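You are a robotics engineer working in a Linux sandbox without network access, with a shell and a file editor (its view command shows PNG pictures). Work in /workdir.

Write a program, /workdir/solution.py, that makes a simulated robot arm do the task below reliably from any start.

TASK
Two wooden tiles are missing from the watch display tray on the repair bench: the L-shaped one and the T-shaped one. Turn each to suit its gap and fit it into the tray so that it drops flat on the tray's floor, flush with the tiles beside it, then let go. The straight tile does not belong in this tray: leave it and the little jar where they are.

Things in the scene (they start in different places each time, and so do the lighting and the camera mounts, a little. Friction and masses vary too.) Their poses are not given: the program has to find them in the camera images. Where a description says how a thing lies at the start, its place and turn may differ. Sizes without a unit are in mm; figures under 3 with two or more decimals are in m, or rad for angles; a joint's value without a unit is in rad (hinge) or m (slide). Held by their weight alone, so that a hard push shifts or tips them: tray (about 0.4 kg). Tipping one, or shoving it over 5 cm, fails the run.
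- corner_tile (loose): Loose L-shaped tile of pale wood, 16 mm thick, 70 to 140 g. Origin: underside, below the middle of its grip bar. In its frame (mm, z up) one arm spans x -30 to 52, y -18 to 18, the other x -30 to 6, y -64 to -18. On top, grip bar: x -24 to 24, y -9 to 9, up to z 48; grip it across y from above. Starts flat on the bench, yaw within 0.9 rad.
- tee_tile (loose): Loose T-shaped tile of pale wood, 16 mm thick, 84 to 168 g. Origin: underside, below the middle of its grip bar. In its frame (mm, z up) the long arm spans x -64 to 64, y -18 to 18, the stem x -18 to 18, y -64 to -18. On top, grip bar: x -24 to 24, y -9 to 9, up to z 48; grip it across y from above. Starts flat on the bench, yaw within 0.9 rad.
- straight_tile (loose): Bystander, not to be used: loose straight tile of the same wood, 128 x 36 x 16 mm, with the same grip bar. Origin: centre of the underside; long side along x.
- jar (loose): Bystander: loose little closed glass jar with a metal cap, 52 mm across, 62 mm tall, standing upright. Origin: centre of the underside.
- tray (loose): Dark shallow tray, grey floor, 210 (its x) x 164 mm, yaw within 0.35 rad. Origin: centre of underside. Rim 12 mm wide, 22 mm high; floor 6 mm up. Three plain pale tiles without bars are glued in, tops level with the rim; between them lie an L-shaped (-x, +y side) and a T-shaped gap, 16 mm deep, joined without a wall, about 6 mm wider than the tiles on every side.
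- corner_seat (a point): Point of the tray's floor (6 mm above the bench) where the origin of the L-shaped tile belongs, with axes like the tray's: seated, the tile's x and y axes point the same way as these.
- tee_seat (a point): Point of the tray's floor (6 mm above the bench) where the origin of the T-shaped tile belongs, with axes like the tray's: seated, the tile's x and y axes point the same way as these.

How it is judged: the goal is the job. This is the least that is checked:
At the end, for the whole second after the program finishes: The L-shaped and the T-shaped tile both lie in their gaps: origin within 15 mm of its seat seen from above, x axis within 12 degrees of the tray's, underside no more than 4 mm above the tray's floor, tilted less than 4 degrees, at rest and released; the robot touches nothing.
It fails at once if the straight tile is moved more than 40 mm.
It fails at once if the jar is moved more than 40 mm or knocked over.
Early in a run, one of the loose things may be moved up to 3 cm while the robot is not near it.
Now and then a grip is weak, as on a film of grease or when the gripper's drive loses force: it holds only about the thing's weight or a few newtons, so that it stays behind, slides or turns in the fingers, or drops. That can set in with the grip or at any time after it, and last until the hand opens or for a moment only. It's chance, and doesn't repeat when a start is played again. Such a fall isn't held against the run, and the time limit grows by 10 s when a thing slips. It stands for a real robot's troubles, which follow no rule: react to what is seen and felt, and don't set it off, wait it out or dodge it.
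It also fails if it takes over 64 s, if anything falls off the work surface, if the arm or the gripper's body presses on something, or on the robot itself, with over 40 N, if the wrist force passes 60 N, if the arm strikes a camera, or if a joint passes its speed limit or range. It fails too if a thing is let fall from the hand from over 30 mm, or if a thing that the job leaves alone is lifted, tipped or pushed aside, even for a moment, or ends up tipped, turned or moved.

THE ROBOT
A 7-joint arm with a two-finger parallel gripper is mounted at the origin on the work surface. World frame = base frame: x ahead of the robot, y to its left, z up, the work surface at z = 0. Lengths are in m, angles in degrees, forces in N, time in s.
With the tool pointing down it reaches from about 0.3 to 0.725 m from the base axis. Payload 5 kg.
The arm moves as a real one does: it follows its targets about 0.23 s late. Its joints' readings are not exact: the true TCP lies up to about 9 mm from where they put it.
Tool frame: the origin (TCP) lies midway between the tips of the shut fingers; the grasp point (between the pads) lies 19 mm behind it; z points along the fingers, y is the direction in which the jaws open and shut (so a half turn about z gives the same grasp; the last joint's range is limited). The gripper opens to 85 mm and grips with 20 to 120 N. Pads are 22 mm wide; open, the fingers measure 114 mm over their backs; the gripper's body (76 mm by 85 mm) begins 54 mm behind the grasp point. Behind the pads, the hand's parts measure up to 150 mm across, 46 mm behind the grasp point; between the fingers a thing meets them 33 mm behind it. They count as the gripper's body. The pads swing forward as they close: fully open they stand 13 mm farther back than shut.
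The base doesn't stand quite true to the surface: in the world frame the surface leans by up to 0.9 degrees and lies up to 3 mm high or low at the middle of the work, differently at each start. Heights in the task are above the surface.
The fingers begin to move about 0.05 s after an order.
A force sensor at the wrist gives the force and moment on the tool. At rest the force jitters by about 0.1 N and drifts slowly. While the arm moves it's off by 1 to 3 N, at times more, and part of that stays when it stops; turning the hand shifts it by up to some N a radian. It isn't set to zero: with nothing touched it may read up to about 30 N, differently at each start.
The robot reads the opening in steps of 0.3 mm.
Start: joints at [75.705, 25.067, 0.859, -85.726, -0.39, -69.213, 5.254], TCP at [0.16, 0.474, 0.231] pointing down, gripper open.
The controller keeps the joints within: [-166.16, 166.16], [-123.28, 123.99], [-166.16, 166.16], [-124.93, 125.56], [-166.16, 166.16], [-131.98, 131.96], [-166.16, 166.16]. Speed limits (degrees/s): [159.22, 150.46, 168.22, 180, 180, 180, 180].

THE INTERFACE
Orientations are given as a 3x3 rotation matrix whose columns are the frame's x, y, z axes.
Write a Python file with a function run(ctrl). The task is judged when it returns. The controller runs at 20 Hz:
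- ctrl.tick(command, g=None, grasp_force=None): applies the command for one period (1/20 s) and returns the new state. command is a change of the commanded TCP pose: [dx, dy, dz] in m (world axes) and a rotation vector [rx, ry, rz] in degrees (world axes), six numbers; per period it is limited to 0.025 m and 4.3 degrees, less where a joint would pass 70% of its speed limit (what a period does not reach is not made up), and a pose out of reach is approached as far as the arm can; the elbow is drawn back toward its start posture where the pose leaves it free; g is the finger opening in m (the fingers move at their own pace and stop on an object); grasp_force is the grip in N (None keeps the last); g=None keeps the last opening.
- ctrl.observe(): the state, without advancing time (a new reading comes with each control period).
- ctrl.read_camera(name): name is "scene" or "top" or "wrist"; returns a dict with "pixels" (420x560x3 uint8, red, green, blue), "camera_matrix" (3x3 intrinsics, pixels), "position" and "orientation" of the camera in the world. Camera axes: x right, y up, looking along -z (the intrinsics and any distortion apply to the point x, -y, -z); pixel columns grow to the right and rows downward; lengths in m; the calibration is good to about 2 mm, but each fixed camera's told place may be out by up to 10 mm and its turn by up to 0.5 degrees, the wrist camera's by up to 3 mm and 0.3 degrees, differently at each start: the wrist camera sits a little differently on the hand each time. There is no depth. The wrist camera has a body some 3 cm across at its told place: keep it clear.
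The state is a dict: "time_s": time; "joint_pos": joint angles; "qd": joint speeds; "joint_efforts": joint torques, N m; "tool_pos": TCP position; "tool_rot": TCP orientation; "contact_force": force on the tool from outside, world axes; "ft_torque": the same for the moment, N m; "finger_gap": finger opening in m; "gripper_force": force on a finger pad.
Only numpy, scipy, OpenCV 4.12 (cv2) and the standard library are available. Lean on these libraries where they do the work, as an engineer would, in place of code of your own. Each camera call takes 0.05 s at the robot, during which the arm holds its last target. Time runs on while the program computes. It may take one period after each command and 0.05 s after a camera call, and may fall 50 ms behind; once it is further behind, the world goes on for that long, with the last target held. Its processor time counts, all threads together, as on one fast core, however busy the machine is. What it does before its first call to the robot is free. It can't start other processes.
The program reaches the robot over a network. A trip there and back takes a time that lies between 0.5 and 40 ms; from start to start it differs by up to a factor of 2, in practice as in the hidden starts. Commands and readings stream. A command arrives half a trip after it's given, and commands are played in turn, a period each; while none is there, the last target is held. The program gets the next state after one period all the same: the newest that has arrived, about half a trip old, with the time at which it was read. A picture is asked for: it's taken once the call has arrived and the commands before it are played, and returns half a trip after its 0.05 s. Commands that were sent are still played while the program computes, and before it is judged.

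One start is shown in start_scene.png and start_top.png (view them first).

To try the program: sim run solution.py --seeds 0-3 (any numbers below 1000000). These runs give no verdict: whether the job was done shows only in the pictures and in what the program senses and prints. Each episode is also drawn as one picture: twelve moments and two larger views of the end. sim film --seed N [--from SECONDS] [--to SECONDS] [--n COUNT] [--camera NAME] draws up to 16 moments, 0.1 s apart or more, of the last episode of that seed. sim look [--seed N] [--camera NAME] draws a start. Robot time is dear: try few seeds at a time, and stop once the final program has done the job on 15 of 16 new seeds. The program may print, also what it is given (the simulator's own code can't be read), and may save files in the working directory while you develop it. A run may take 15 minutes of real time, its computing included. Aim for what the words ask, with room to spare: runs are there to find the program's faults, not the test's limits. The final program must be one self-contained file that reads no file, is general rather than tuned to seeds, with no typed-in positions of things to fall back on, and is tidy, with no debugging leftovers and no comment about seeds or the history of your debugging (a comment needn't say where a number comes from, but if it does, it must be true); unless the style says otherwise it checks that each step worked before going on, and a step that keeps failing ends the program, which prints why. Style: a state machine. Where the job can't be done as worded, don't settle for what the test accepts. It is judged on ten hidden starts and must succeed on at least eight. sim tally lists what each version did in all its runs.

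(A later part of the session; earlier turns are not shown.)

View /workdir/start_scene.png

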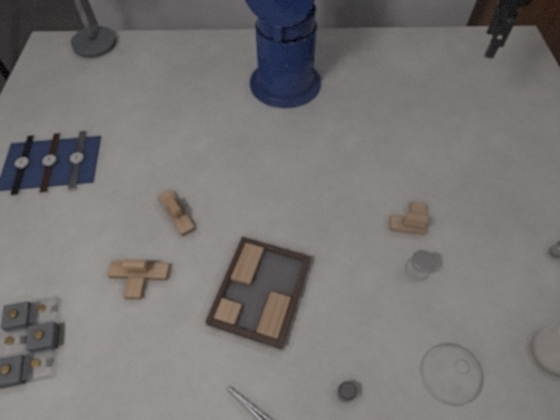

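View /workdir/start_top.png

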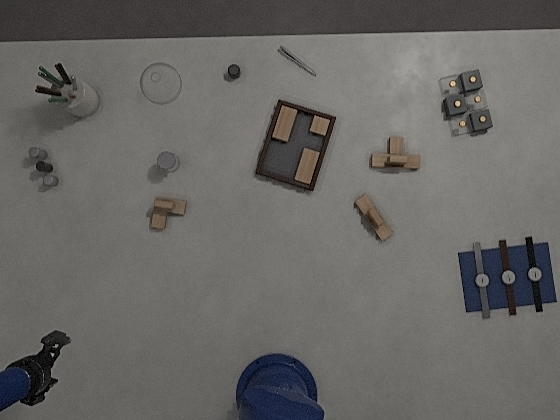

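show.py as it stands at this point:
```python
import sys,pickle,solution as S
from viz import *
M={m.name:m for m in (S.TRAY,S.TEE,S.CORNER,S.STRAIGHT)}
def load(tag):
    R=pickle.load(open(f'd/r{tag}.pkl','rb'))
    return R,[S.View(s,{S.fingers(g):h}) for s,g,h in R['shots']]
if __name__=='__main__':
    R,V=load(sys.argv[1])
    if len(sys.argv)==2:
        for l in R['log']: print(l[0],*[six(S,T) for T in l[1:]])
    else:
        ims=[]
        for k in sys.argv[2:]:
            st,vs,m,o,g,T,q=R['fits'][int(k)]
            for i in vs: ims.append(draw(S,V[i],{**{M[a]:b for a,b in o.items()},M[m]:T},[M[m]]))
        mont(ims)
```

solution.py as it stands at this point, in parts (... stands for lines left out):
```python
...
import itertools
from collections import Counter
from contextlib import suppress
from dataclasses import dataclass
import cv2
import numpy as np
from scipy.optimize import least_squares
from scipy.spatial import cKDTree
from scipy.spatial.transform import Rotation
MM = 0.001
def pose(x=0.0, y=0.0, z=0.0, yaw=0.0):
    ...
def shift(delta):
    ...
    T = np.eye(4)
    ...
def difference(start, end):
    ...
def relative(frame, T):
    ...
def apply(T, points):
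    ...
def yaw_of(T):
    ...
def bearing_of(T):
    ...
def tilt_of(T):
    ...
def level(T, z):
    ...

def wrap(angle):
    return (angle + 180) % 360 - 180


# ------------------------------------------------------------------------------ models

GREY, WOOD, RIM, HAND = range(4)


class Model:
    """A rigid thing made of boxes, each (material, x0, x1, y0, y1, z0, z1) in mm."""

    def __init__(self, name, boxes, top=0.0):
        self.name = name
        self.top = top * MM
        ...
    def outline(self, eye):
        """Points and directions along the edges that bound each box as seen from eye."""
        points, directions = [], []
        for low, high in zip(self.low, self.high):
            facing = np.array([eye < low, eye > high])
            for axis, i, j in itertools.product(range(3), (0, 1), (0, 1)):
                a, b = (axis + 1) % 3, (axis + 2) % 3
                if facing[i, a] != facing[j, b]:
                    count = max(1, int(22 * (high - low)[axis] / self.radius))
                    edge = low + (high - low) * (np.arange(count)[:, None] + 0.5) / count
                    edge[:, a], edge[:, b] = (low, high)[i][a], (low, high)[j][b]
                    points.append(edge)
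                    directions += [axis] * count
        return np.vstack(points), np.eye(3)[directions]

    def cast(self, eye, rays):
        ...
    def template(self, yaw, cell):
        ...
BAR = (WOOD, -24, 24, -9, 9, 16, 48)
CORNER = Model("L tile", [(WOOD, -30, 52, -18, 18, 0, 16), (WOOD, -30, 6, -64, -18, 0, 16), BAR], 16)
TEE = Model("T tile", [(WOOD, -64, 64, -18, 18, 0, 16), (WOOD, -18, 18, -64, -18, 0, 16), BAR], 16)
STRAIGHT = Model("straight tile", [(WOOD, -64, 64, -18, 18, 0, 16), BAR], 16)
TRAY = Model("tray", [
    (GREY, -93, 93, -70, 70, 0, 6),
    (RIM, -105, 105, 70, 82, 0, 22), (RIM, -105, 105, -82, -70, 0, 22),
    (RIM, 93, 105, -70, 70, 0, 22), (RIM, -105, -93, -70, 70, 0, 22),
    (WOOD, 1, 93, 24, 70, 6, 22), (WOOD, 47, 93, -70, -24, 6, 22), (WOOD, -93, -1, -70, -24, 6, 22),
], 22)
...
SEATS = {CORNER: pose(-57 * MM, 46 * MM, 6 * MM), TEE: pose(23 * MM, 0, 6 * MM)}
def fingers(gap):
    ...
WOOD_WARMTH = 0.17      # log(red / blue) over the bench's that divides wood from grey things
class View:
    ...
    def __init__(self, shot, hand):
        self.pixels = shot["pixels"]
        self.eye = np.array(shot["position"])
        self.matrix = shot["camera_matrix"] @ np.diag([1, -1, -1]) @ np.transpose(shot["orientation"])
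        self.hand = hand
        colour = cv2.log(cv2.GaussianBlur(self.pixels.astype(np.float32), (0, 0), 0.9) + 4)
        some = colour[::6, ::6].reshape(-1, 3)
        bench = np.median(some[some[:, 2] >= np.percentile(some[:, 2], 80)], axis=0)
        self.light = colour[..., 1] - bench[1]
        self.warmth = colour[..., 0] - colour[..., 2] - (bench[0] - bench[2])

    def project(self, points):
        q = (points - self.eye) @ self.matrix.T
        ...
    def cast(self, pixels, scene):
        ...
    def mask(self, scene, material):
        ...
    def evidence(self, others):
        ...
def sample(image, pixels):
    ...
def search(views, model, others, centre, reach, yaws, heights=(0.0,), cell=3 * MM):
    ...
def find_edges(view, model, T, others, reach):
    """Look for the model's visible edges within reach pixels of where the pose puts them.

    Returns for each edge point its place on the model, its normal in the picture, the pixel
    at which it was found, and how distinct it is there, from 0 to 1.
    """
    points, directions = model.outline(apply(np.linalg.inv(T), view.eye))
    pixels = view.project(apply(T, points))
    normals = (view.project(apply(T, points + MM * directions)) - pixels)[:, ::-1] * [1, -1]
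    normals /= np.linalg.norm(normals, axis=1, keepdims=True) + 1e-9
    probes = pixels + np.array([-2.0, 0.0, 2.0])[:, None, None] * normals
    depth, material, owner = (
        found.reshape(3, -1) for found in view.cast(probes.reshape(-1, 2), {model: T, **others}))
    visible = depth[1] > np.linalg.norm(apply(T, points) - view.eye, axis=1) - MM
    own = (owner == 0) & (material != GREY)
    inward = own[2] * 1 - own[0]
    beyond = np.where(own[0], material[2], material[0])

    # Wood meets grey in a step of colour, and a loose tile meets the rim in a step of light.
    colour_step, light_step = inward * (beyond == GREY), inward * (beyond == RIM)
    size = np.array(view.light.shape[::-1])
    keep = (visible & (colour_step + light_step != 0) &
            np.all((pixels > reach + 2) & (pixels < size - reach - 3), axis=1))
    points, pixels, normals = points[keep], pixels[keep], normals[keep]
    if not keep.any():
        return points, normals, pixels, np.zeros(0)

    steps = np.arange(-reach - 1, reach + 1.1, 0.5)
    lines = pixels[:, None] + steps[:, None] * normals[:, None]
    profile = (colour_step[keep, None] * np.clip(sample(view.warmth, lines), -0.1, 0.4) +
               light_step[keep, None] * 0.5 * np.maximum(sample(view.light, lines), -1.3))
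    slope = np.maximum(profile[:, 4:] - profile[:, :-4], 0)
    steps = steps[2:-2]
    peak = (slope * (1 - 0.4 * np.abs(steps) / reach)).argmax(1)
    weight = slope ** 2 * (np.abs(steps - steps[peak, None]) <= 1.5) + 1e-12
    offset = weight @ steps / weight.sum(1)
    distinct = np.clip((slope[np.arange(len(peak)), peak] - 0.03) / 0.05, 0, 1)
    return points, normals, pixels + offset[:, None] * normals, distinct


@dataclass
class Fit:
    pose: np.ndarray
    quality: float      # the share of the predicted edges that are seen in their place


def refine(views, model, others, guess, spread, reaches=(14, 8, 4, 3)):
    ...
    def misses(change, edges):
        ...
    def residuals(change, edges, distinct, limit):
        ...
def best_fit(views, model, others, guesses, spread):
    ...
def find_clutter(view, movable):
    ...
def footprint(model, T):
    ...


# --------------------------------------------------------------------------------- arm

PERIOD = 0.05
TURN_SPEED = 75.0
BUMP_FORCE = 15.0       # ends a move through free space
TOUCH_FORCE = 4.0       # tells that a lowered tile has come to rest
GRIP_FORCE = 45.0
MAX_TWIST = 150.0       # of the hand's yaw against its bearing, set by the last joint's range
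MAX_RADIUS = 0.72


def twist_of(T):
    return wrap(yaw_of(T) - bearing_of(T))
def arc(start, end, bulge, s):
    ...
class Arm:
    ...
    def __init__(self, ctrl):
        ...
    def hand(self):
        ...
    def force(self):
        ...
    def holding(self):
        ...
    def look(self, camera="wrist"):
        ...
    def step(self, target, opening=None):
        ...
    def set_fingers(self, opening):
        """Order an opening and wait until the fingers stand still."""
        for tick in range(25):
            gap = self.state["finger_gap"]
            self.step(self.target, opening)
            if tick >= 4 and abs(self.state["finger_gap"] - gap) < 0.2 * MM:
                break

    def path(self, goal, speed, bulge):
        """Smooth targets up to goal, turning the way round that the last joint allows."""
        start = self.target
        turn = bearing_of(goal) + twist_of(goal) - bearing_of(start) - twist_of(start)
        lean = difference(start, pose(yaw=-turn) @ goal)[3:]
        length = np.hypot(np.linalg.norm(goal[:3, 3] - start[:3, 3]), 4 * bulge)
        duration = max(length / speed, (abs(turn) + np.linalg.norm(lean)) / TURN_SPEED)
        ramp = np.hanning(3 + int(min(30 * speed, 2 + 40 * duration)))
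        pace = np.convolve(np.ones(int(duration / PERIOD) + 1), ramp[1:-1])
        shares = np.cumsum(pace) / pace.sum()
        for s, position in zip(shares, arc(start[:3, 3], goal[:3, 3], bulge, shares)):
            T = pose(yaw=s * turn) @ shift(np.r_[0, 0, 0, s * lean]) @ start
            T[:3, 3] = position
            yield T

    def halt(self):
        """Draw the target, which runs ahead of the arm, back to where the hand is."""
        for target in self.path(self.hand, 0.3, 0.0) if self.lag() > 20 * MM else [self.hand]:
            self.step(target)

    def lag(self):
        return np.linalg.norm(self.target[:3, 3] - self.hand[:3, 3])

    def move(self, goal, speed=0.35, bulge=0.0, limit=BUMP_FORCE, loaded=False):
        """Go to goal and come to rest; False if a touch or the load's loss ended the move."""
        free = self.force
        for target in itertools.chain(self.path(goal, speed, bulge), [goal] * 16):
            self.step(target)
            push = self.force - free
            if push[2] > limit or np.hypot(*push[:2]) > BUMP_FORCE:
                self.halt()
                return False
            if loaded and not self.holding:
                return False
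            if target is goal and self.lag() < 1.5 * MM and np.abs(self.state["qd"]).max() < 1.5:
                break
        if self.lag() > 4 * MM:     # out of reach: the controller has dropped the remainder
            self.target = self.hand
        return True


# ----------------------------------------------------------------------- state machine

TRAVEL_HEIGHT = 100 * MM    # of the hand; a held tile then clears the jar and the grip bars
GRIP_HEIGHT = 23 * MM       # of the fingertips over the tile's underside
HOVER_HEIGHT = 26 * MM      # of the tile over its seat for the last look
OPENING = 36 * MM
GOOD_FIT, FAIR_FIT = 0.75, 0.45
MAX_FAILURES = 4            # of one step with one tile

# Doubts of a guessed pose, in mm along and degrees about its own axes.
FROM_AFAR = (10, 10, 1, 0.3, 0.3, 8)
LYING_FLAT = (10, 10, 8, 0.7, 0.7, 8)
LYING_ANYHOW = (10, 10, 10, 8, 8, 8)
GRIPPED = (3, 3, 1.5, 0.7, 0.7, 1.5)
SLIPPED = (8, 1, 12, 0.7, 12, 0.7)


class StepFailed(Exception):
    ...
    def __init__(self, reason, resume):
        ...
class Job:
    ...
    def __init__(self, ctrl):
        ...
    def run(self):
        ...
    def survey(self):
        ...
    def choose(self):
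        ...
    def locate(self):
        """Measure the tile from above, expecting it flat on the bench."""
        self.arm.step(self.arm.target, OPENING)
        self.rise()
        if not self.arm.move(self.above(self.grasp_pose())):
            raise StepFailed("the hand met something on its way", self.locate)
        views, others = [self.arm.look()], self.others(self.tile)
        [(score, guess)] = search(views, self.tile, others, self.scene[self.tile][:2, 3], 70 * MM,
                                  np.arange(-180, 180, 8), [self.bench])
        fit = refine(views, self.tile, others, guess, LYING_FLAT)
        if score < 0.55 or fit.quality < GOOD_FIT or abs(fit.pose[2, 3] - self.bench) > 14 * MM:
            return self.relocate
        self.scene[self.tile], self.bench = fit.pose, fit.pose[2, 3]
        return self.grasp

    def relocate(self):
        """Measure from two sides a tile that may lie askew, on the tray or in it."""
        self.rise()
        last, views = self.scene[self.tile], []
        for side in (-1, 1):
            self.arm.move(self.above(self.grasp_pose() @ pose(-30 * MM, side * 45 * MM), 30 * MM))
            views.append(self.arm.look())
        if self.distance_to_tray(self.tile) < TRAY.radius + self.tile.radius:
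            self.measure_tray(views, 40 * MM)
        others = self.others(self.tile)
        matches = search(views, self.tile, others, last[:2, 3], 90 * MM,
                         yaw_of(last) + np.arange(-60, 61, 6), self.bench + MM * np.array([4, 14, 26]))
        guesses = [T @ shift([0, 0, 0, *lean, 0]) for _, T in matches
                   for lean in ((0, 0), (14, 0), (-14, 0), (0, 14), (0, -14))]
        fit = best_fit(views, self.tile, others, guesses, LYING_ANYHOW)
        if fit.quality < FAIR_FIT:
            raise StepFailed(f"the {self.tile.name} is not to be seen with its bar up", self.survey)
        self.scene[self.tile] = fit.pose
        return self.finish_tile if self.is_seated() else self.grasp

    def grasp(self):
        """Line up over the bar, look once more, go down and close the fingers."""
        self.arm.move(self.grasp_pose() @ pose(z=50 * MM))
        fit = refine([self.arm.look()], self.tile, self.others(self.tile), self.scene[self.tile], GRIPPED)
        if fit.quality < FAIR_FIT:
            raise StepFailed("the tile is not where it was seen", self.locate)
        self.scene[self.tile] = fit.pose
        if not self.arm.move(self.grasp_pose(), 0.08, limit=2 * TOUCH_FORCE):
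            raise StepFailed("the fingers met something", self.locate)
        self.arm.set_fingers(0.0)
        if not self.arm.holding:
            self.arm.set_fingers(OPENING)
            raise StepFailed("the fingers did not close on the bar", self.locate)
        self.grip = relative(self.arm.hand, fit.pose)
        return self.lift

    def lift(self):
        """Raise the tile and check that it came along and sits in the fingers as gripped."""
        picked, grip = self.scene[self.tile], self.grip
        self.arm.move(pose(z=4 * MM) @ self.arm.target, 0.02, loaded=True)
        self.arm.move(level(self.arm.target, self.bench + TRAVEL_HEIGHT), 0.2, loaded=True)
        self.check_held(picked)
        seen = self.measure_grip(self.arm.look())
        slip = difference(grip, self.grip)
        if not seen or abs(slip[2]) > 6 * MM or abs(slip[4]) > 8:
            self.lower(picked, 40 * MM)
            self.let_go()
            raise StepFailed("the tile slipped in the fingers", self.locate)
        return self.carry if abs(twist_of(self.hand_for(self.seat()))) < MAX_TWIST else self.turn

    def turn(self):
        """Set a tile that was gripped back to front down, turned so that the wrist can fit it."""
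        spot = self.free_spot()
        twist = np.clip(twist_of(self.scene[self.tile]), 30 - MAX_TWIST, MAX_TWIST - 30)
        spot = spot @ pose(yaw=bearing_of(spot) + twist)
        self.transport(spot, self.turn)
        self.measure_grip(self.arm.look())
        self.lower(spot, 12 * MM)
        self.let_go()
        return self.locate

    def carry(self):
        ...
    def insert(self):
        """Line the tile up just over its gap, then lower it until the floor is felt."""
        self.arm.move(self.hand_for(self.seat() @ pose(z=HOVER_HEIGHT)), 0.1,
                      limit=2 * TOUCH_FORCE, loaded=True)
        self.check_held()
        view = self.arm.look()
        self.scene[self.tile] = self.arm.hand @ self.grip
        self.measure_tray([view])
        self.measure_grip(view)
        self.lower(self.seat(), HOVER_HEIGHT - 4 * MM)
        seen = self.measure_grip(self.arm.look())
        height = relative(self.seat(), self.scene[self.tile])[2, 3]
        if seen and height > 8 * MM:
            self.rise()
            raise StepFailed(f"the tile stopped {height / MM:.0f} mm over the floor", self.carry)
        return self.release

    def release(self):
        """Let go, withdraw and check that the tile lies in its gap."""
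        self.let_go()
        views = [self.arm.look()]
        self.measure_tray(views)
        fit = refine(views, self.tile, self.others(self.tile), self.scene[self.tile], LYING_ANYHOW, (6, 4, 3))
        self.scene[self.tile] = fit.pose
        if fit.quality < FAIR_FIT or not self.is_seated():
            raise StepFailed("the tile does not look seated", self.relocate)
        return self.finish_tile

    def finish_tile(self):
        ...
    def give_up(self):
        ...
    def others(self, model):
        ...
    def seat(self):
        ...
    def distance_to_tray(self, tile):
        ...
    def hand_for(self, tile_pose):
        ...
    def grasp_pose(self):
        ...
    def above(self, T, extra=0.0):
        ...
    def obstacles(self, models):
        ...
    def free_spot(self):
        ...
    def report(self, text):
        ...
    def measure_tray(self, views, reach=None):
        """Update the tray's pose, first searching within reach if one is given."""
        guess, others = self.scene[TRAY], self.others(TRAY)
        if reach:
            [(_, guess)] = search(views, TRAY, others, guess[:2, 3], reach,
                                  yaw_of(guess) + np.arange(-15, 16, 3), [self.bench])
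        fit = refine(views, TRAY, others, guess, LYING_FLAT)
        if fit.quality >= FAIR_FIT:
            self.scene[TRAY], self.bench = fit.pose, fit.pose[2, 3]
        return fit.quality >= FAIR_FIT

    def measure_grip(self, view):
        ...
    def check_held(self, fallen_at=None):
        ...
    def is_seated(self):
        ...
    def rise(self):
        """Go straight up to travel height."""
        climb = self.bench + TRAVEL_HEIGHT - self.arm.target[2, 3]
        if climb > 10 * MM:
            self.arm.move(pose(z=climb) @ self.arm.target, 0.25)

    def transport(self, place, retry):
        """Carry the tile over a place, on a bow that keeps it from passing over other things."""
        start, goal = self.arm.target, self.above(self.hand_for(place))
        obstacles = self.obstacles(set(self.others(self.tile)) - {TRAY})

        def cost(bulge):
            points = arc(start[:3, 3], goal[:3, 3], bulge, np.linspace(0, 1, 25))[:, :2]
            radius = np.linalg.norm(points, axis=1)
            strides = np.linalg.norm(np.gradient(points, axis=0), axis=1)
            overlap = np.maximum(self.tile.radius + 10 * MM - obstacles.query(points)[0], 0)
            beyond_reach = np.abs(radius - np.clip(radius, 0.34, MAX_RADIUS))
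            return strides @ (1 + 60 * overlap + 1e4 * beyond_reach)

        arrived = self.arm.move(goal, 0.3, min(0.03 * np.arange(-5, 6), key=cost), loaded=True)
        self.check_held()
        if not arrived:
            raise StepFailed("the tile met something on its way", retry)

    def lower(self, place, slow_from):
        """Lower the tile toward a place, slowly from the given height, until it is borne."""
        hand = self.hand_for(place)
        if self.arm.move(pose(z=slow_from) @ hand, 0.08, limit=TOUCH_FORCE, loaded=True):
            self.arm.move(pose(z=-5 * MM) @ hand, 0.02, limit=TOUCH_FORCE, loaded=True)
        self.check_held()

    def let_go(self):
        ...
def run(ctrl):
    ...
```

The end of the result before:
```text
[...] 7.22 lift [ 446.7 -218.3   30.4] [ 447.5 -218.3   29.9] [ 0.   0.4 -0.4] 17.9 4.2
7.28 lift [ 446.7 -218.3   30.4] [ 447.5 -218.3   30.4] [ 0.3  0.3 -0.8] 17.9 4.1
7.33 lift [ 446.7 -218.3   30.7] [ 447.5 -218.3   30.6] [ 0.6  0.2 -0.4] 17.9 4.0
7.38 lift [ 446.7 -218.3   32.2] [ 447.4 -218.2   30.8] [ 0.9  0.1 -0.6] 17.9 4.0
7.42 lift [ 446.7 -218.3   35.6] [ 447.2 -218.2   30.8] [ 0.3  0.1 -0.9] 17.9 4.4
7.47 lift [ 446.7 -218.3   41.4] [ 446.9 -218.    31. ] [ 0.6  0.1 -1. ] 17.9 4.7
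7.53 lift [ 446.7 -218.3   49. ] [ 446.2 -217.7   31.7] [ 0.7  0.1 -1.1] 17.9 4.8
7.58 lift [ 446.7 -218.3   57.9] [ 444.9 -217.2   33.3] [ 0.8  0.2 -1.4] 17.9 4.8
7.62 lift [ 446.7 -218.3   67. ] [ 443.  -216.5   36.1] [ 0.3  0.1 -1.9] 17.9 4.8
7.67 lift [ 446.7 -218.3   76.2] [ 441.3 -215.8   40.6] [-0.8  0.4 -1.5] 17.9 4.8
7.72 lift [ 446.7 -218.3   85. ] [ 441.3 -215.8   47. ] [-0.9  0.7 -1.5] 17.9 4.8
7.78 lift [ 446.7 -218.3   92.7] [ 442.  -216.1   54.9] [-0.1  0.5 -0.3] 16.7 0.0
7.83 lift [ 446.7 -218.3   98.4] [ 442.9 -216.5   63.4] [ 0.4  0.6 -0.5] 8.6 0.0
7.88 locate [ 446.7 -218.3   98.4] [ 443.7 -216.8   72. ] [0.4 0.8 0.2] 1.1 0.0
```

```bash
cd /workdir; python3 show.py 0262 5 6 9 10 11 14 16 17
```

View /workdir/m.png

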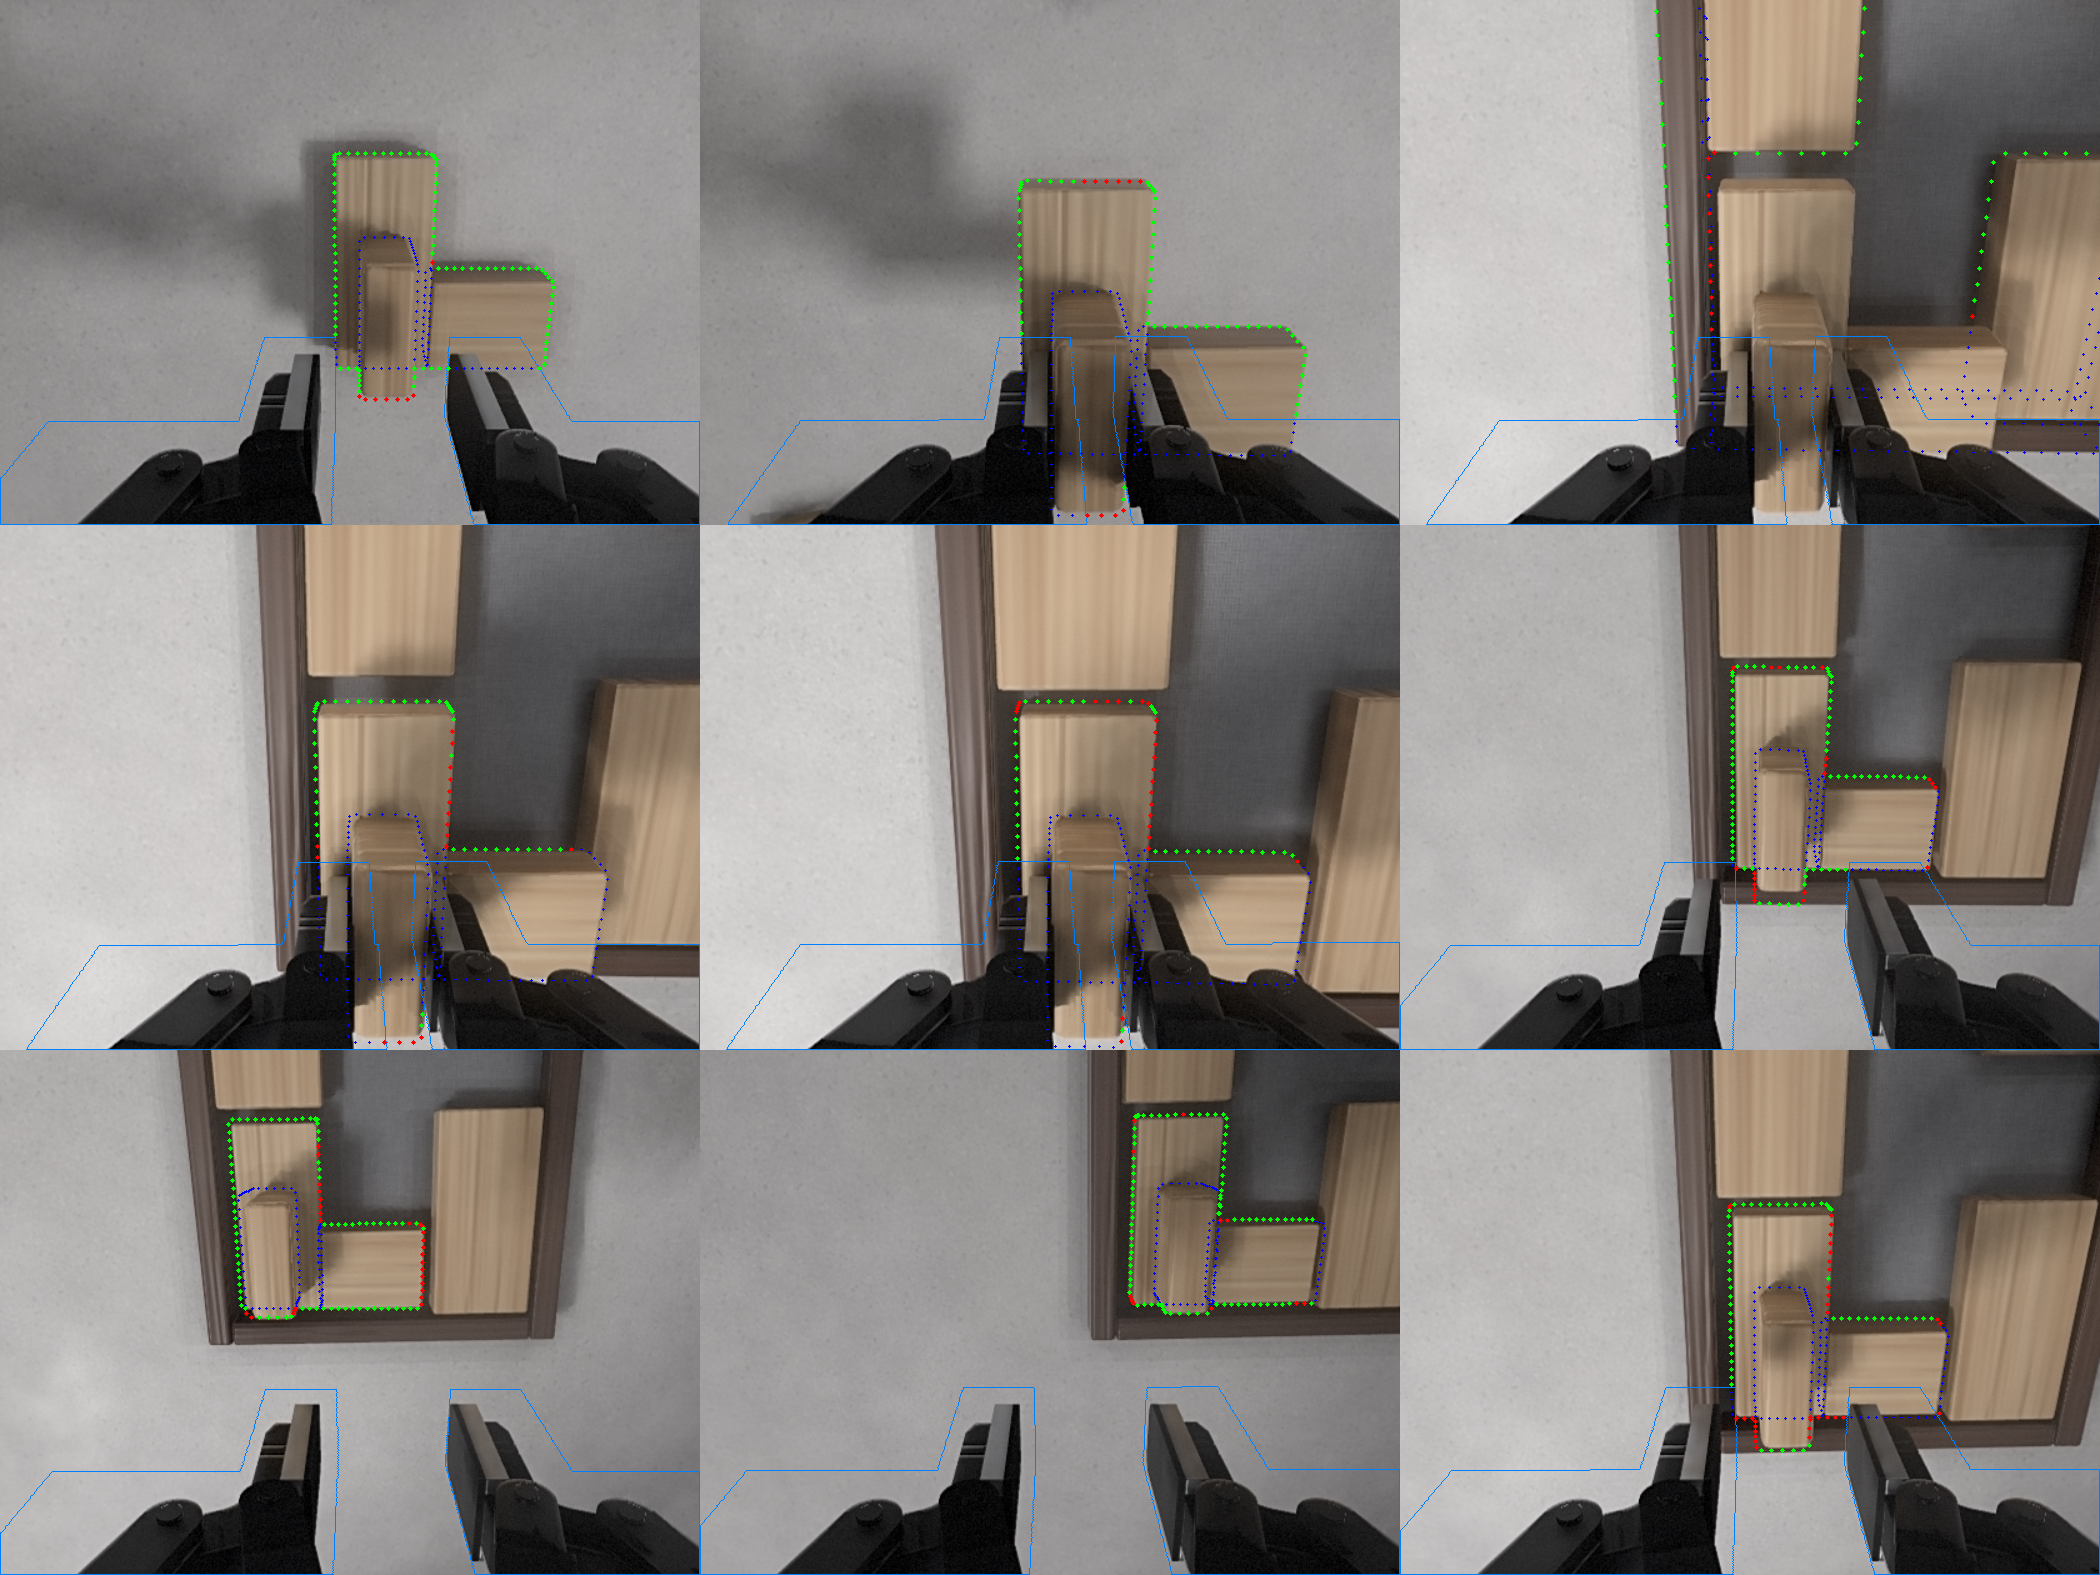

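```bash
cd /workdir; cat > ed.py <<'E'
class Ed:
    def __init__(s): s.s=open('solution.py').read()
    def rep(s,a,b):
        assert s.s.count(a)==1,(s.s.count(a),a); s.s=s.s.replace(a,b)
    def span(s,a,b,n):
        i=s.s.index(a);j=s.s.index(b,i);s.s=s.s[:i]+n+s.s[j:]
    def save(s): open('solution.py','w').write(s.s)
E
python3 - <<'E'
from ed import *
e=Ed()
e.rep('GREY, WOOD, RIM, HAND = range(4)\n','GREY, WOOD, RIM, HAND = range(4)\nEDGE_RADIUS = 1.5 * MM\n')
e.rep('''                    points.append(edge)
''','''                    outward = (2 * i - 1) * np.eye(3)[a] + (2 * j - 1) * np.eye(3)[b]
                    normal = np.cross(np.eye(3)[axis], edge[0] - eye)
                    normal *= np.sign(normal @ outward) / np.linalg.norm(normal)
                    points.append(edge + EDGE_RADIUS * (normal - outward))
''')
e.rep('along the edges that bound each box as seen from eye','along the rounded edges that bound each box seen from eye')
e.rep('''(bench[0] - bench[2])
''','''(bench[0] - bench[2])
        balanced = cv2.exp(colour - bench)
        self.redness = balanced[..., 0] - balanced[..., 2]
''')
e.span('    steps = np.arange(-reach - 1','@dataclass','''    steps = np.arange(-reach - 3, reach + 3.1, 0.5)
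    lines = pixels[:, None] + steps[:, None] * normals[:, None]

    def rise(image, low=None, high=None):
        ahead, behind = (sample(image, lines + side * normals[:, None]) for side in (1, -1))
        return inward[keep, None] * (np.clip(ahead, low, high) - np.clip(behind, low, high))

    slope = np.where(beyond[keep, None] == GREY,
                     rise(view.warmth, -0.1, 0.4), 0.5 * rise(view.light, -1.3))
    peak = (slope * (1 - 0.4 * np.abs(steps) / reach) * (np.abs(steps) <= reach)).argmax(1)
    distinct = np.clip((slope[np.arange(len(peak)), peak] - 0.03) / 0.05, 0, 1)

    # Ratios ignore shadows, but blur shifts their step to the darker side; a difference's stays.
    offset, strength = steps[peak], np.maximum(rise(view.redness, -1, 1), 1e-4) ** 2
    for _ in range(ITER):
        weight = strength * np.exp(-0.5 * ((steps - offset[:, None]) / SIG) ** 2)
        offset = weight @ steps / weight.sum(1)
    return points, normals, pixels + offset[:, None] * normals, distinct


''')
e.span('    # Wood meets grey in a step','    size = ','')
e.rep('(colour_step + light_step != 0)','(inward != 0) & np.isin(beyond, (GREY, RIM))')
e.rep('''    slope = np.where(beyond''','''    # Wood meets grey in a step of colour, and a loose tile meets the rim in a step of light.
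    slope = np.where(beyond''')
e.save()
E
cat > t4.py <<'E'
from show import *
D=[(load('0262'),[(5,5),(6,6),(7,7),(8,8),(9,9),(10,10),(11,11),(13,13),(14,11),(15,15),(16,11),(17,11)]),(load('2351'),[(7,7),(8,8),(9,9),(10,10),(11,11),(12,12),(13,13)])]
for S.EDGE_RADIUS,S.ITER,S.SIG in ((.0015,0,1),(.0015,1,1.5),(.0015,2,1.5),(.0015,2,1),(.0005,2,1.5)):
    print(S.EDGE_RADIUS,S.ITER,S.SIG)
    for (R,V),ks in D:
      for k,k0 in ks:
        st,vs,m,o,g,T,q=R['fits'][k];T=R['fits'][k0][5]@S.pose(z=-.002)
        f=S.refine([V[i] for i in vs],M[m],{M[a]:b for a,b in o.items()},T,(8,8,8,2,2,4),(6,4,3))
        print('  ',k,st,m,'%.2f'%f.quality,six(S,f.pose),six(S,S.relative(R['shots'][vs[0]][2],f.pose)) if m!='tray' and st in('lift','carry','insert') else '')
E
python3 t4.py
```

```text
0.0015 0 1
   5 grasp L tile 0.91 [577.6 261.    0.3  -0.4   0.8 -95.2] 
   6 lift L tile 0.63 [579.6 260.3  79.1  -0.8   0.3 -95. ] [  0.5   1.9 -20.8  -0.7   0.5  -0.1]
   7 carry tray 0.91 [496.8  42.5   2.8   0.1  -0.1  18. ] 
   8 carry L tile 0.67 [418.6  78.9  79.8  -0.9   0.3  17.7] [  0.9   2.1 -21.8  -0.9   0.3   0. ]
   9 insert tray 0.46 [496.9  41.3   1.2   0.3  -0.5  17.4] 
   10 insert L tile 0.77 [428.3  68.2  34.2   0.2  -0.6  18.4] [  1.3   2.4 -21.   -1.    0.2   0.2]
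   11 insert L tile 0.64 [428.9  68.4  10.4   0.2  -0.7  17.7] [  2.1   2.3 -18.2  -1.   -0.1  -0.2]
   13 release tray 0.93 [496.8  42.7   5.2  -0.5  -1.8  18.3] 
   14 release L tile 0.82 [429.3  68.5  12.3  -0.1   0.4  17.5] 
   15 relocate tray 0.76 [496.   41.3  -1.1  -0.   -0.   18.2] 
   16 relocate L tile 0.68 [429.4  68.6   7.1  -0.6  -0.8  15.3] 
   17 grasp L tile 0.94 [429.4  69.4  13.5   2.   -0.   17.5] 
   7 grasp L tile 1.00 [ 443.5 -217.     3.7   -0.9    0.5   53.4] 
   8 lift L tile 0.73 [ 443.4 -216.6   80.1    0.1    0.3   53.8] [ -0.2  -0.6 -23.5   0.    0.4   0.6]
   9 carry tray 0.97 [514.5  18.1   7.    0.3  -1.7 -19.3] 
   10 carry L tile 0.60 [472.4  80.5  77.2  -0.3   0.3 -19.9] [ -0.7  -0.4 -25.1  -0.   -0.1   0.3]
   11 insert tray 0.50 [513.6  17.8   5.4   0.8  -0.9 -19. ] 
   12 insert L tile 0.77 [474.8  79.4  36.2   0.7  -1.4 -18.7] [  0.4  -1.1 -23.9  -0.1  -0.4   0.8]
   13 insert L tile 0.80 [475.5  81.2  12.2   0.8  -1.4 -20.5] [  0.1  -0.6 -23.5  -0.1  -0.8  -0.3]
0.0015 1 1.5
   5 grasp L tile 0.91 [577.6 261.5  -0.   -0.5   1.  -94.8] 
   6 lift L tile 0.65 [579.6 259.9  80.   -0.8   0.4 -94.8] [  0.8   1.9 -19.8  -0.7   0.5   0.1]
   7 carry tray 0.91 [496.1  41.5   1.6   0.1   0.1  18.2] 
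   8 carry L tile 0.67 [418.5  78.9  80.6  -0.8   0.4  17.8] [  0.8   2.1 -20.9  -0.8   0.4   0.1]
   9 insert tray 0.45 [496.5  41.    1.3   0.2  -0.4  17.7] 
   10 insert L tile 0.77 [428.1  68.1  35.3   0.2  -0.6  18.5] [  1.2   2.5 -19.9  -1.    0.2   0.4]
   11 insert L tile 0.63 [428.5  68.3  10.7   0.2  -0.7  17.6] [  1.7   2.3 -18.   -1.   -0.1  -0.2]
   13 release tray 0.97 [496.3  41.9   4.3  -0.4  -1.7  18.3] 
   14 release L tile 0.82 [428.4  68.2  10.5   0.1   0.7  17.5] 
   15 relocate tray 0.76 [496.6  41.6   0.6  -0.1   0.   18.3] 
   16 relocate L tile 0.75 [428.7  68.1   9.8   0.8  -0.9  16.1] 
   17 grasp L tile 0.91 [429.3  67.7  11.9   0.1  -0.4  17.7] 
   7 grasp L tile 1.00 [ 443.3 -217.1    3.7   -0.9    0.8   53.6] 
   8 lift L tile 0.73 [ 443.4 -216.6   79.7    0.     0.3   53.5] [ -0.1  -0.6 -23.9  -0.    0.4   0.3]
   9 carry tray 1.00 [513.7  17.9   6.2   0.2  -1.5 -19.2] 
   10 carry L tile 0.60 [472.5  80.5  77.8  -0.3   0.3 -19.9] [ -0.6  -0.4 -24.5  -0.   -0.    0.3]
   11 insert tray 0.50 [513.4  17.7   5.5   0.8  -0.8 -19.1] 
   12 insert L tile 0.73 [474.6  79.5  36.6   0.7  -1.4 -18.9] [  0.2  -1.1 -23.5  -0.2  -0.4   0.7]
   13 insert L tile 0.80 [475.4  81.2  12.7   0.9  -1.4 -20.5] [  0.   -0.6 -23.   -0.1  -0.7  -0.2]
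0.0015 2 1.5
   5 grasp L tile 0.91 [577.6 261.7  -0.2  -0.5   1.  -94.7] 
   6 lift L tile 0.64 [579.6 259.9  80.1  -0.8   0.4 -94.8] [  0.9   1.9 -19.8  -0.7   0.5   0.1]
   7 carry tray 0.87 [496.   41.1   1.3   0.1   0.1  18.2] 
   8 carry L tile 0.68 [418.6  78.9  81.2  -0.8   0.4  17.9] [  0.9   2.1 -20.4  -0.8   0.4   0.2]
   9 insert tray 0.45 [496.4  40.8   1.4   0.2  -0.4  17.8] 
   10 insert L tile 0.76 [428.1  68.1  35.5   0.2  -0.6  18.5] [  1.1   2.5 -19.7  -0.9   0.2   0.4]
   11 insert L tile 0.63 [428.3  68.2  10.5   0.3  -0.7  17.6] [  1.5   2.3 -18.1  -0.9  -0.1  -0.2]
   13 release tray 0.97 [496.1  41.6   4.   -0.3  -1.6  18.3] 
   14 release L tile 0.81 [427.6  68.    8.9   0.1   0.7  17.8] 
   15 relocate tray 0.71 [497.   41.9   1.1  -0.1   0.1  18.4] 
   16 relocate L tile 0.85 [428.5  67.8  11.7   0.2  -0.8  16.7] 
   17 grasp L tile 0.91 [429.   67.6  11.4   0.1  -0.4  17.7] 
   7 grasp L tile 1.00 [ 443.3 -217.2    3.7   -1.1    0.9   53.8] 
   8 lift L tile 0.73 [ 443.4 -216.6   79.7    0.     0.3   53.5] [ -0.1  -0.6 -23.9  -0.    0.4   0.3]
   9 carry tray 1.00 [513.4  17.8   5.8   0.3  -1.4 -19.2] 
   10 carry L tile 0.60 [472.6  80.4  78.   -0.3   0.3 -19.9] [ -0.5  -0.4 -24.2  -0.   -0.    0.3]
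   11 insert tray 0.50 [513.3  17.7   5.5   0.8  -0.8 -19.1] 
   12 insert L tile 0.73 [474.5  79.5  36.5   0.7  -1.4 -19. ] [  0.1  -1.1 -23.6  -0.1  -0.4   0.6]
   13 insert L tile 0.80 [475.3  81.3  12.8   0.8  -1.4 -20.4] [ -0.1  -0.6 -22.9  -0.1  -0.7  -0.1]
0.0015 2 1
   5 grasp L tile 0.91 [577.6 261.5  -0.   -0.5   1.  -94.8] 
   6 lift L tile 0.65 [579.6 259.9  80.1  -0.8   0.4 -94.8] [  0.9   1.9 -19.7  -0.7   0.5   0.1]
   7 carry tray 0.91 [496.1  41.5   1.7   0.1   0.1  18.2] 
   8 carry L tile 0.67 [418.5  78.9  80.7  -0.8   0.4  17.8] [  0.8   2.1 -20.9  -0.8   0.4   0.1]
   9 insert tray 0.45 [496.6  41.    1.3   0.3  -0.5  17.7] 
   10 insert L tile 0.77 [428.2  68.1  35.4   0.2  -0.6  18.5] [  1.2   2.5 -19.8  -1.    0.2   0.4]
   11 insert L tile 0.64 [428.6  68.3  10.8   0.3  -0.7  17.6] [  1.7   2.3 -17.9  -0.9  -0.1  -0.2]
   13 release tray 0.97 [496.3  41.9   4.3  -0.3  -1.6  18.3] 
   14 release L tile 0.81 [428.5  68.3  10.8   0.    0.7  17.5] 
   15 relocate tray 0.73 [496.6  41.6   0.6  -0.1  -0.   18.3] 
   16 relocate L tile 0.75 [428.6  68.1   9.7   0.8  -0.9  16.1] 
   17 grasp L tile 0.91 [429.3  67.8  12.    0.2  -0.4  17.7] 
   7 grasp L tile 1.00 [ 443.3 -217.     3.8   -0.9    0.8   53.6] 
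   8 lift L tile 0.73 [ 443.4 -216.6   79.7    0.     0.3   53.5] [ -0.1  -0.6 -23.9  -0.    0.4   0.3]
   9 carry tray 1.00 [513.7  17.9   6.2   0.2  -1.5 -19.2] 
   10 carry L tile 0.60 [472.5  80.5  77.9  -0.3   0.3 -19.9] [ -0.6  -0.4 -24.4  -0.   -0.    0.3]
   11 insert tray 0.50 [513.4  17.7   5.5   0.8  -0.8 -19.1] 
   12 insert L tile 0.73 [474.6  79.5  36.6   0.7  -1.4 -18.9] [  0.2  -1.1 -23.5  -0.2  -0.4   0.7]
   13 insert L tile 0.80 [475.4  81.2  12.7   0.9  -1.4 -20.5] [  0.   -0.6 -23.   -0.1  -0.7  -0.2]
0.0005 2 1.5
   5 grasp L tile 0.94 [577.7 261.5   0.1  -1.    1.3 -94.8] 
   6 lift L tile 0.92 [579.5 260.7  78.7  -1.2   1.2 -94.9] [  0.1   1.7 -21.2  -1.1   1.3   0. ]
   7 carry tray 0.85 [496.8  41.9   2.8  -0.7  -0.4  18.3] 
   8 carry L tile 0.97 [418.4  78.8  81.1  -1.1   0.4  17.8] [  0.7   2.  -20.5  -1.1   0.4   0.1]
   9 insert tray 0.78 [496.4  41.7   3.5  -1.1  -0.1  18. ] 
   10 insert L tile 0.93 [428.3  67.8  36.2   0.4  -1.2  18.2] [  1.2   2.2 -19.   -0.8  -0.4   0.1]
   11 insert L tile 0.88 [428.3  67.6  10.7   0.   -0.6  17.7] [  1.2   1.8 -17.9  -1.2   0.   -0.2]
   13 release tray 0.82 [496.6  42.    3.7  -0.2  -1.1  18. ] 
   14 release L tile 0.89 [428.1  67.4   9.3   0.    0.7  17.5] 
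   15 relocate tray 0.80 [496.9  42.    2.1  -0.3   0.1  18.2] 
   16 relocate L tile 0.83 [428.1  67.6   8.4   0.1   1.3  17.3] 
   17 grasp L tile 0.90 [428.5  67.9  10.2  -0.2  -0.4  17.6] 
   7 grasp L tile 0.99 [ 443.1 -217.1    3.3   -1.1    0.8   53.5] 
   8 lift L tile 0.99 [ 443.2 -216.9   78.9   -0.5    0.7   53.3] [ -0.5  -0.7 -24.7  -0.6   0.7   0.1]
   9 carry tray 0.96 [514.2  18.4   7.3   1.   -1.3 -19.4] 
   10 carry L tile 0.93 [472.8  80.1  79.6   0.1  -0.3 -19.9] [ -0.2  -0.7 -22.6   0.3  -0.6   0.2]
   11 insert tray 0.84 [513.7  18.1   7.1   0.   -0.1 -19.2] 
   12 insert L tile 0.93 [474.8  80.   38.    1.5  -2.  -19.2] [  0.3  -0.6 -22.1   0.6  -1.    0.3]
   13 insert L tile 0.93 [475.3  81.1  14.1   0.7  -1.3 -20.1] [ -0.   -0.8 -21.6  -0.2  -0.6   0.2]
```

```bash
cd /workdir; python3 - <<'E'
from ed import *
e=Ed()
e.rep('EDGE_RADIUS = 1.5 * MM','EDGE_RADIUS = 0.5 * MM')
e.rep('range(ITER)','range(2)');e.rep('/ SIG)','/ 1.5)')
e.rep('GRIP_FORCE = 45.0','TOUCH_SPEED = 9 * MM    # the arm is stiff and late: a faster touch presses too hard\nGRIP_FORCE = 20.0       # over ten times a tile\'s weight')
e.rep('TOUCH_FORCE = 4.0','TOUCH_FORCE = 3.5')
e.rep('GRIP_HEIGHT = 23','GRIP_HEIGHT = 25');e.rep('TRAVEL_HEIGHT = 100','TRAVEL_HEIGHT = 102')
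e.rep('HOVER_HEIGHT = 26','HOVER_HEIGHT = 24')
e.rep('LYING_FLAT = (10, 10, 8, 0.7, 0.7, 8)','LYING_FLAT = (10, 10, 8, 0.4, 0.4, 8)\nJUST_RELEASED = (5, 5, 8, 3, 3, 4)')
e.rep('''    def path(self''','''    def clamp(self):
        """Close while easing upward, as the pads swing forward and would press the tile down."""
        self.step(pose(z=MM) @ self.hand)
        for tick in range(10):
            self.step(pose(z=0.5 * MM) @ self.target, 0.0 if tick >= 2 else None)

    def path(self''')
e.span('    def halt(self)','    def lag','''    def halt(self):
        """Draw the target, which runs ahead of the arm, back to just above the hand."""
        here = pose(z=MM) @ self.hand
        for target in self.path(here, 0.3, 0.0) if self.lag() > 20 * MM else [here]:
            self.step(target)

''')
e.rep('limit=BUMP_FORCE, loaded=False):','limit=BUMP_FORCE, loaded=False, settle=True):')
e.rep('Go to goal and come to rest; False','Go to goal; False')
e.rep('[goal] * 16)','[goal] * 16 * settle)')
e.rep('self.lag() < 1.5 * MM and np.abs(self.state["qd"]).max() < 1.5','self.lag() < 2 * MM and np.abs(self.state["qd"]).max() < 2')
e.rep('if self.lag() > 4 * MM:     #','if settle and self.lag() > 4 * MM:      #')
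e.rep('''        self.arm.set_fingers(0.0)
''','''        self.grip = relative(self.arm.hand, fit.pose)
        self.arm.clamp()
''')
e.rep('''        self.grip = relative(self.arm.hand, fit.pose)
        return self.lift''','        return self.lift')
e.rep('''        self.arm.move(pose(z=4 * MM) @ self.arm.target, 0.02, loaded=True)
''','')
e.rep('TRAVEL_HEIGHT), 0.2, loaded','TRAVEL_HEIGHT), 0.12, loaded')
e.rep('''        if not seen or abs(slip[2]) > 6 * MM or abs(slip[4]) > 8:
            self.lower(picked, 40 * MM)''','''        slack = self.arm.state["gripper_force"] < GRIP_FORCE / 2
        if slack or not seen or abs(slip[2]) > 7 * MM or abs(slip[4]) > 8:
            self.lower(picked, (10 if seen else 30) * MM)''')
e.rep('the tile slipped in the fingers"','the tile is not held firmly"')
e.rep('HOVER_HEIGHT - 4 * MM','HOVER_HEIGHT - 3 * MM')
e.rep('self.lower(spot, 12 * MM)','self.lower(spot, 10 * MM)')
e.rep('''self.scene[self.tile], LYING_ANYHOW, (6, 4, 3))''','''self.scene[self.tile],
                     JUST_RELEASED, (8, 4, 3))''')
e.rep('fit = refine(views, TRAY, others, guess, LYING_FLAT)','fit = refine(views, TRAY, others, level(guess, self.bench), LYING_FLAT)')
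e.rep('self.arm.target, 0.25)','self.arm.target, 0.15)')
e.span('        if self.arm.move(pose(z=slow_from)','        self.check_held()','''        for height, speed in ((slow_from, 0.06), (-7 * MM, TOUCH_SPEED)):
            goal = pose(z=height) @ hand
            far = np.linalg.norm(difference(self.arm.target, goal)[:3]) > 6 * MM
            if not self.arm.move(goal, speed, limit=TOUCH_FORCE, loaded=True, settle=far):
                break
''')
e.save()
E
cat > pk.py <<'E'
import sys,pickle,numpy as np,itertools
for t in sys.argv[1:]:
    R=pickle.load(open(f'd/r{t}.pkl','rb'));f0=R['ticks'][0][1]['contact_force']
    print(t,end=': ')
    for n,g in itertools.groupby(R['ticks'],lambda x:x[0]):
        g=list(g);print('%s %.1fs %.0fN'%(n,len(g)/20,max(np.linalg.norm(s['contact_force']-f0) for _,s,_ in g)),end=', ')
    print('minq %.2f'%min(f[-1] for f in R['fits'][4:]),'q7',max(abs(s['joint_pos'][6]) for _,s,_ in R['ticks']).round())
E
cat > go.sh <<'E'
cat solution.py hook.py $2 > dev.py; sim run dev.py --seeds $1 | tee out.txt; python3 pk.py $(grep -o 'rec [0-9]*' out.txt | cut -c5-)
E
sh go.sh 0-1; sh go.sh 106
```

```text
seed 0: stopped at 11.18 s: the program stopped with an error, or used up its computing time (11.18 s, 0.28 s of it while the program computed)
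  peaks (forces smoothed over 0.04 s; joint_speed as a share of its limit): {'wrist_N': 2.63, 'joint_speed': 0.53}
  printed:
    Traceback (most recent call last):
      File "/workdir/dev.py", line 812, in run
        try: j.run()
             ~~~~~^^
      File "/workdir/dev.py", line 486, in run
        state = state()
      File "/workdir/dev.py", line 807, in g
        CUR[1]=n;REC['log'].append(('%.1f %s'%(self.arm.state['time_s'],n),));return f(self)
                                                                                     ~^^^^^^
      File "/workdir/dev.py", line 615, in insert
        self.lower(self.seat(), HOVER_HEIGHT - 3 * MM)
        ~~~~~~~~~~^^^^^^^^^^^^^^^^^^^^^^^^^^^^^^^^^^^^
      File "/workdir/dev.py", line 765, in lower
        if not self.arm.move(goal, speed, limit=TOUCH_FORCE, loaded=True, settle=far):
               ~~~~~~~~~~~~~^^^^^^^^^^^^^^^^^^^^^^^^^^^^^^^^^^^^^^^^^^^^^^^^^^^^^^^^^
      File "/workdir/dev.py", line 428, in move
        for target in itertools.chain(self.path(goal, speed, bulge), [goal] * 16 * settle):
                                                                     ~~~~~~~~~~~~^~~~~~~~
    TypeError: can't multiply sequence by non-int of type 'numpy.bool'
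    rec 2351
seed 1: stopped at 18.00 s: the program stopped with an error, or used up its computing time (18.0 s, 0.44 s of it while the program computed)
  peaks (forces smoothed over 0.04 s; joint_speed as a share of its limit): {'wrist_N': 7.58, 'joint_speed': 0.45}
  printed:
    Traceback (most recent call last):
      File "/workdir/dev.py", line 812, in run
        try: j.run()
             ~~~~~^^
      File "/workdir/dev.py", line 486, in run
        state = state()
      File "/workdir/dev.py", line 807, in g
        CUR[1]=n;REC['log'].append(('%.1f %s'%(self.arm.state['time_s'],n),));return f(self)
                                                                                     ~^^^^^^
      File "/workdir/dev.py", line 615, in insert
        self.lower(self.seat(), HOVER_HEIGHT - 3 * MM)
        ~~~~~~~~~~^^^^^^^^^^^^^^^^^^^^^^^^^^^^^^^^^^^^
      File "/workdir/dev.py", line 765, in lower
        if not self.arm.move(goal, speed, limit=TOUCH_FORCE, loaded=True, settle=far):
               ~~~~~~~~~~~~~^^^^^^^^^^^^^^^^^^^^^^^^^^^^^^^^^^^^^^^^^^^^^^^^^^^^^^^^^
      File "/workdir/dev.py", line 428, in move
        for target in itertools.chain(self.path(goal, speed, bulge), [goal] * 16 * settle):
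                                                                     ~~~~~~~~~~~~^~~~~~~~
    TypeError: can't multiply sequence by non-int of type 'numpy.bool'
      9.0 s  carry failed: the tile slipped out of the fingers
    rec 0262
seed 0 drawn, picture: /workdir/pics/film_6_0.png
seed 1 drawn, picture: /workdir/pics/film_6_1.png
2 run
2351: locate 3.5s 2N, grasp 2.2s 2N, lift 1.1s 2N, carry 2.3s 3N, insert 1.4s 2N, minq 0.78 q7 80.0
0262: locate 3.6s 2N, grasp 3.2s 2N, lift 1.1s 2N, carry 0.6s 2N, locate 1.1s 2N, grasp 2.5s 9N, lift 1.1s 8N, carry 2.5s 3N, insert 1.4s 2N, minq 0.76 q7 126.0
seed 106: stopped at 14.17 s: the program stopped with an error, or used up its computing time (14.17 s, 0.41 s of it while the program computed)
  peaks (forces smoothed over 0.04 s; joint_speed as a share of its limit): {'wrist_N': 3.29, 'joint_speed': 0.36}
  printed:
    Traceback (most recent call last):
      File "/workdir/dev.py", line 812, in run
        try: j.run()
             ~~~~~^^
      File "/workdir/dev.py", line 486, in run
        state = state()
      File "/workdir/dev.py", line 807, in g
        CUR[1]=n;REC['log'].append(('%.1f %s'%(self.arm.state['time_s'],n),));return f(self)
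                                                                                     ~^^^^^^
      File "/workdir/dev.py", line 615, in insert
        self.lower(self.seat(), HOVER_HEIGHT - 3 * MM)
        ~~~~~~~~~~^^^^^^^^^^^^^^^^^^^^^^^^^^^^^^^^^^^^
      File "/workdir/dev.py", line 765, in lower
        if not self.arm.move(goal, speed, limit=TOUCH_FORCE, loaded=True, settle=far):
               ~~~~~~~~~~~~~^^^^^^^^^^^^^^^^^^^^^^^^^^^^^^^^^^^^^^^^^^^^^^^^^^^^^^^^^
      File "/workdir/dev.py", line 428, in move
        for target in itertools.chain(self.path(goal, speed, bulge), [goal] * 16 * settle):
                                                                     ~~~~~~~~~~~~^~~~~~~~
    TypeError: can't multiply sequence by non-int of type 'numpy.bool'
    rec 0657
seed 106 drawn, picture: /workdir/pics/film_7_106.png
1 run
0657: locate 4.4s 3N, grasp 3.2s 1N, lift 1.1s 3N, carry 3.3s 3N, insert 1.4s 2N, minq 0.73 q7 142.0
```

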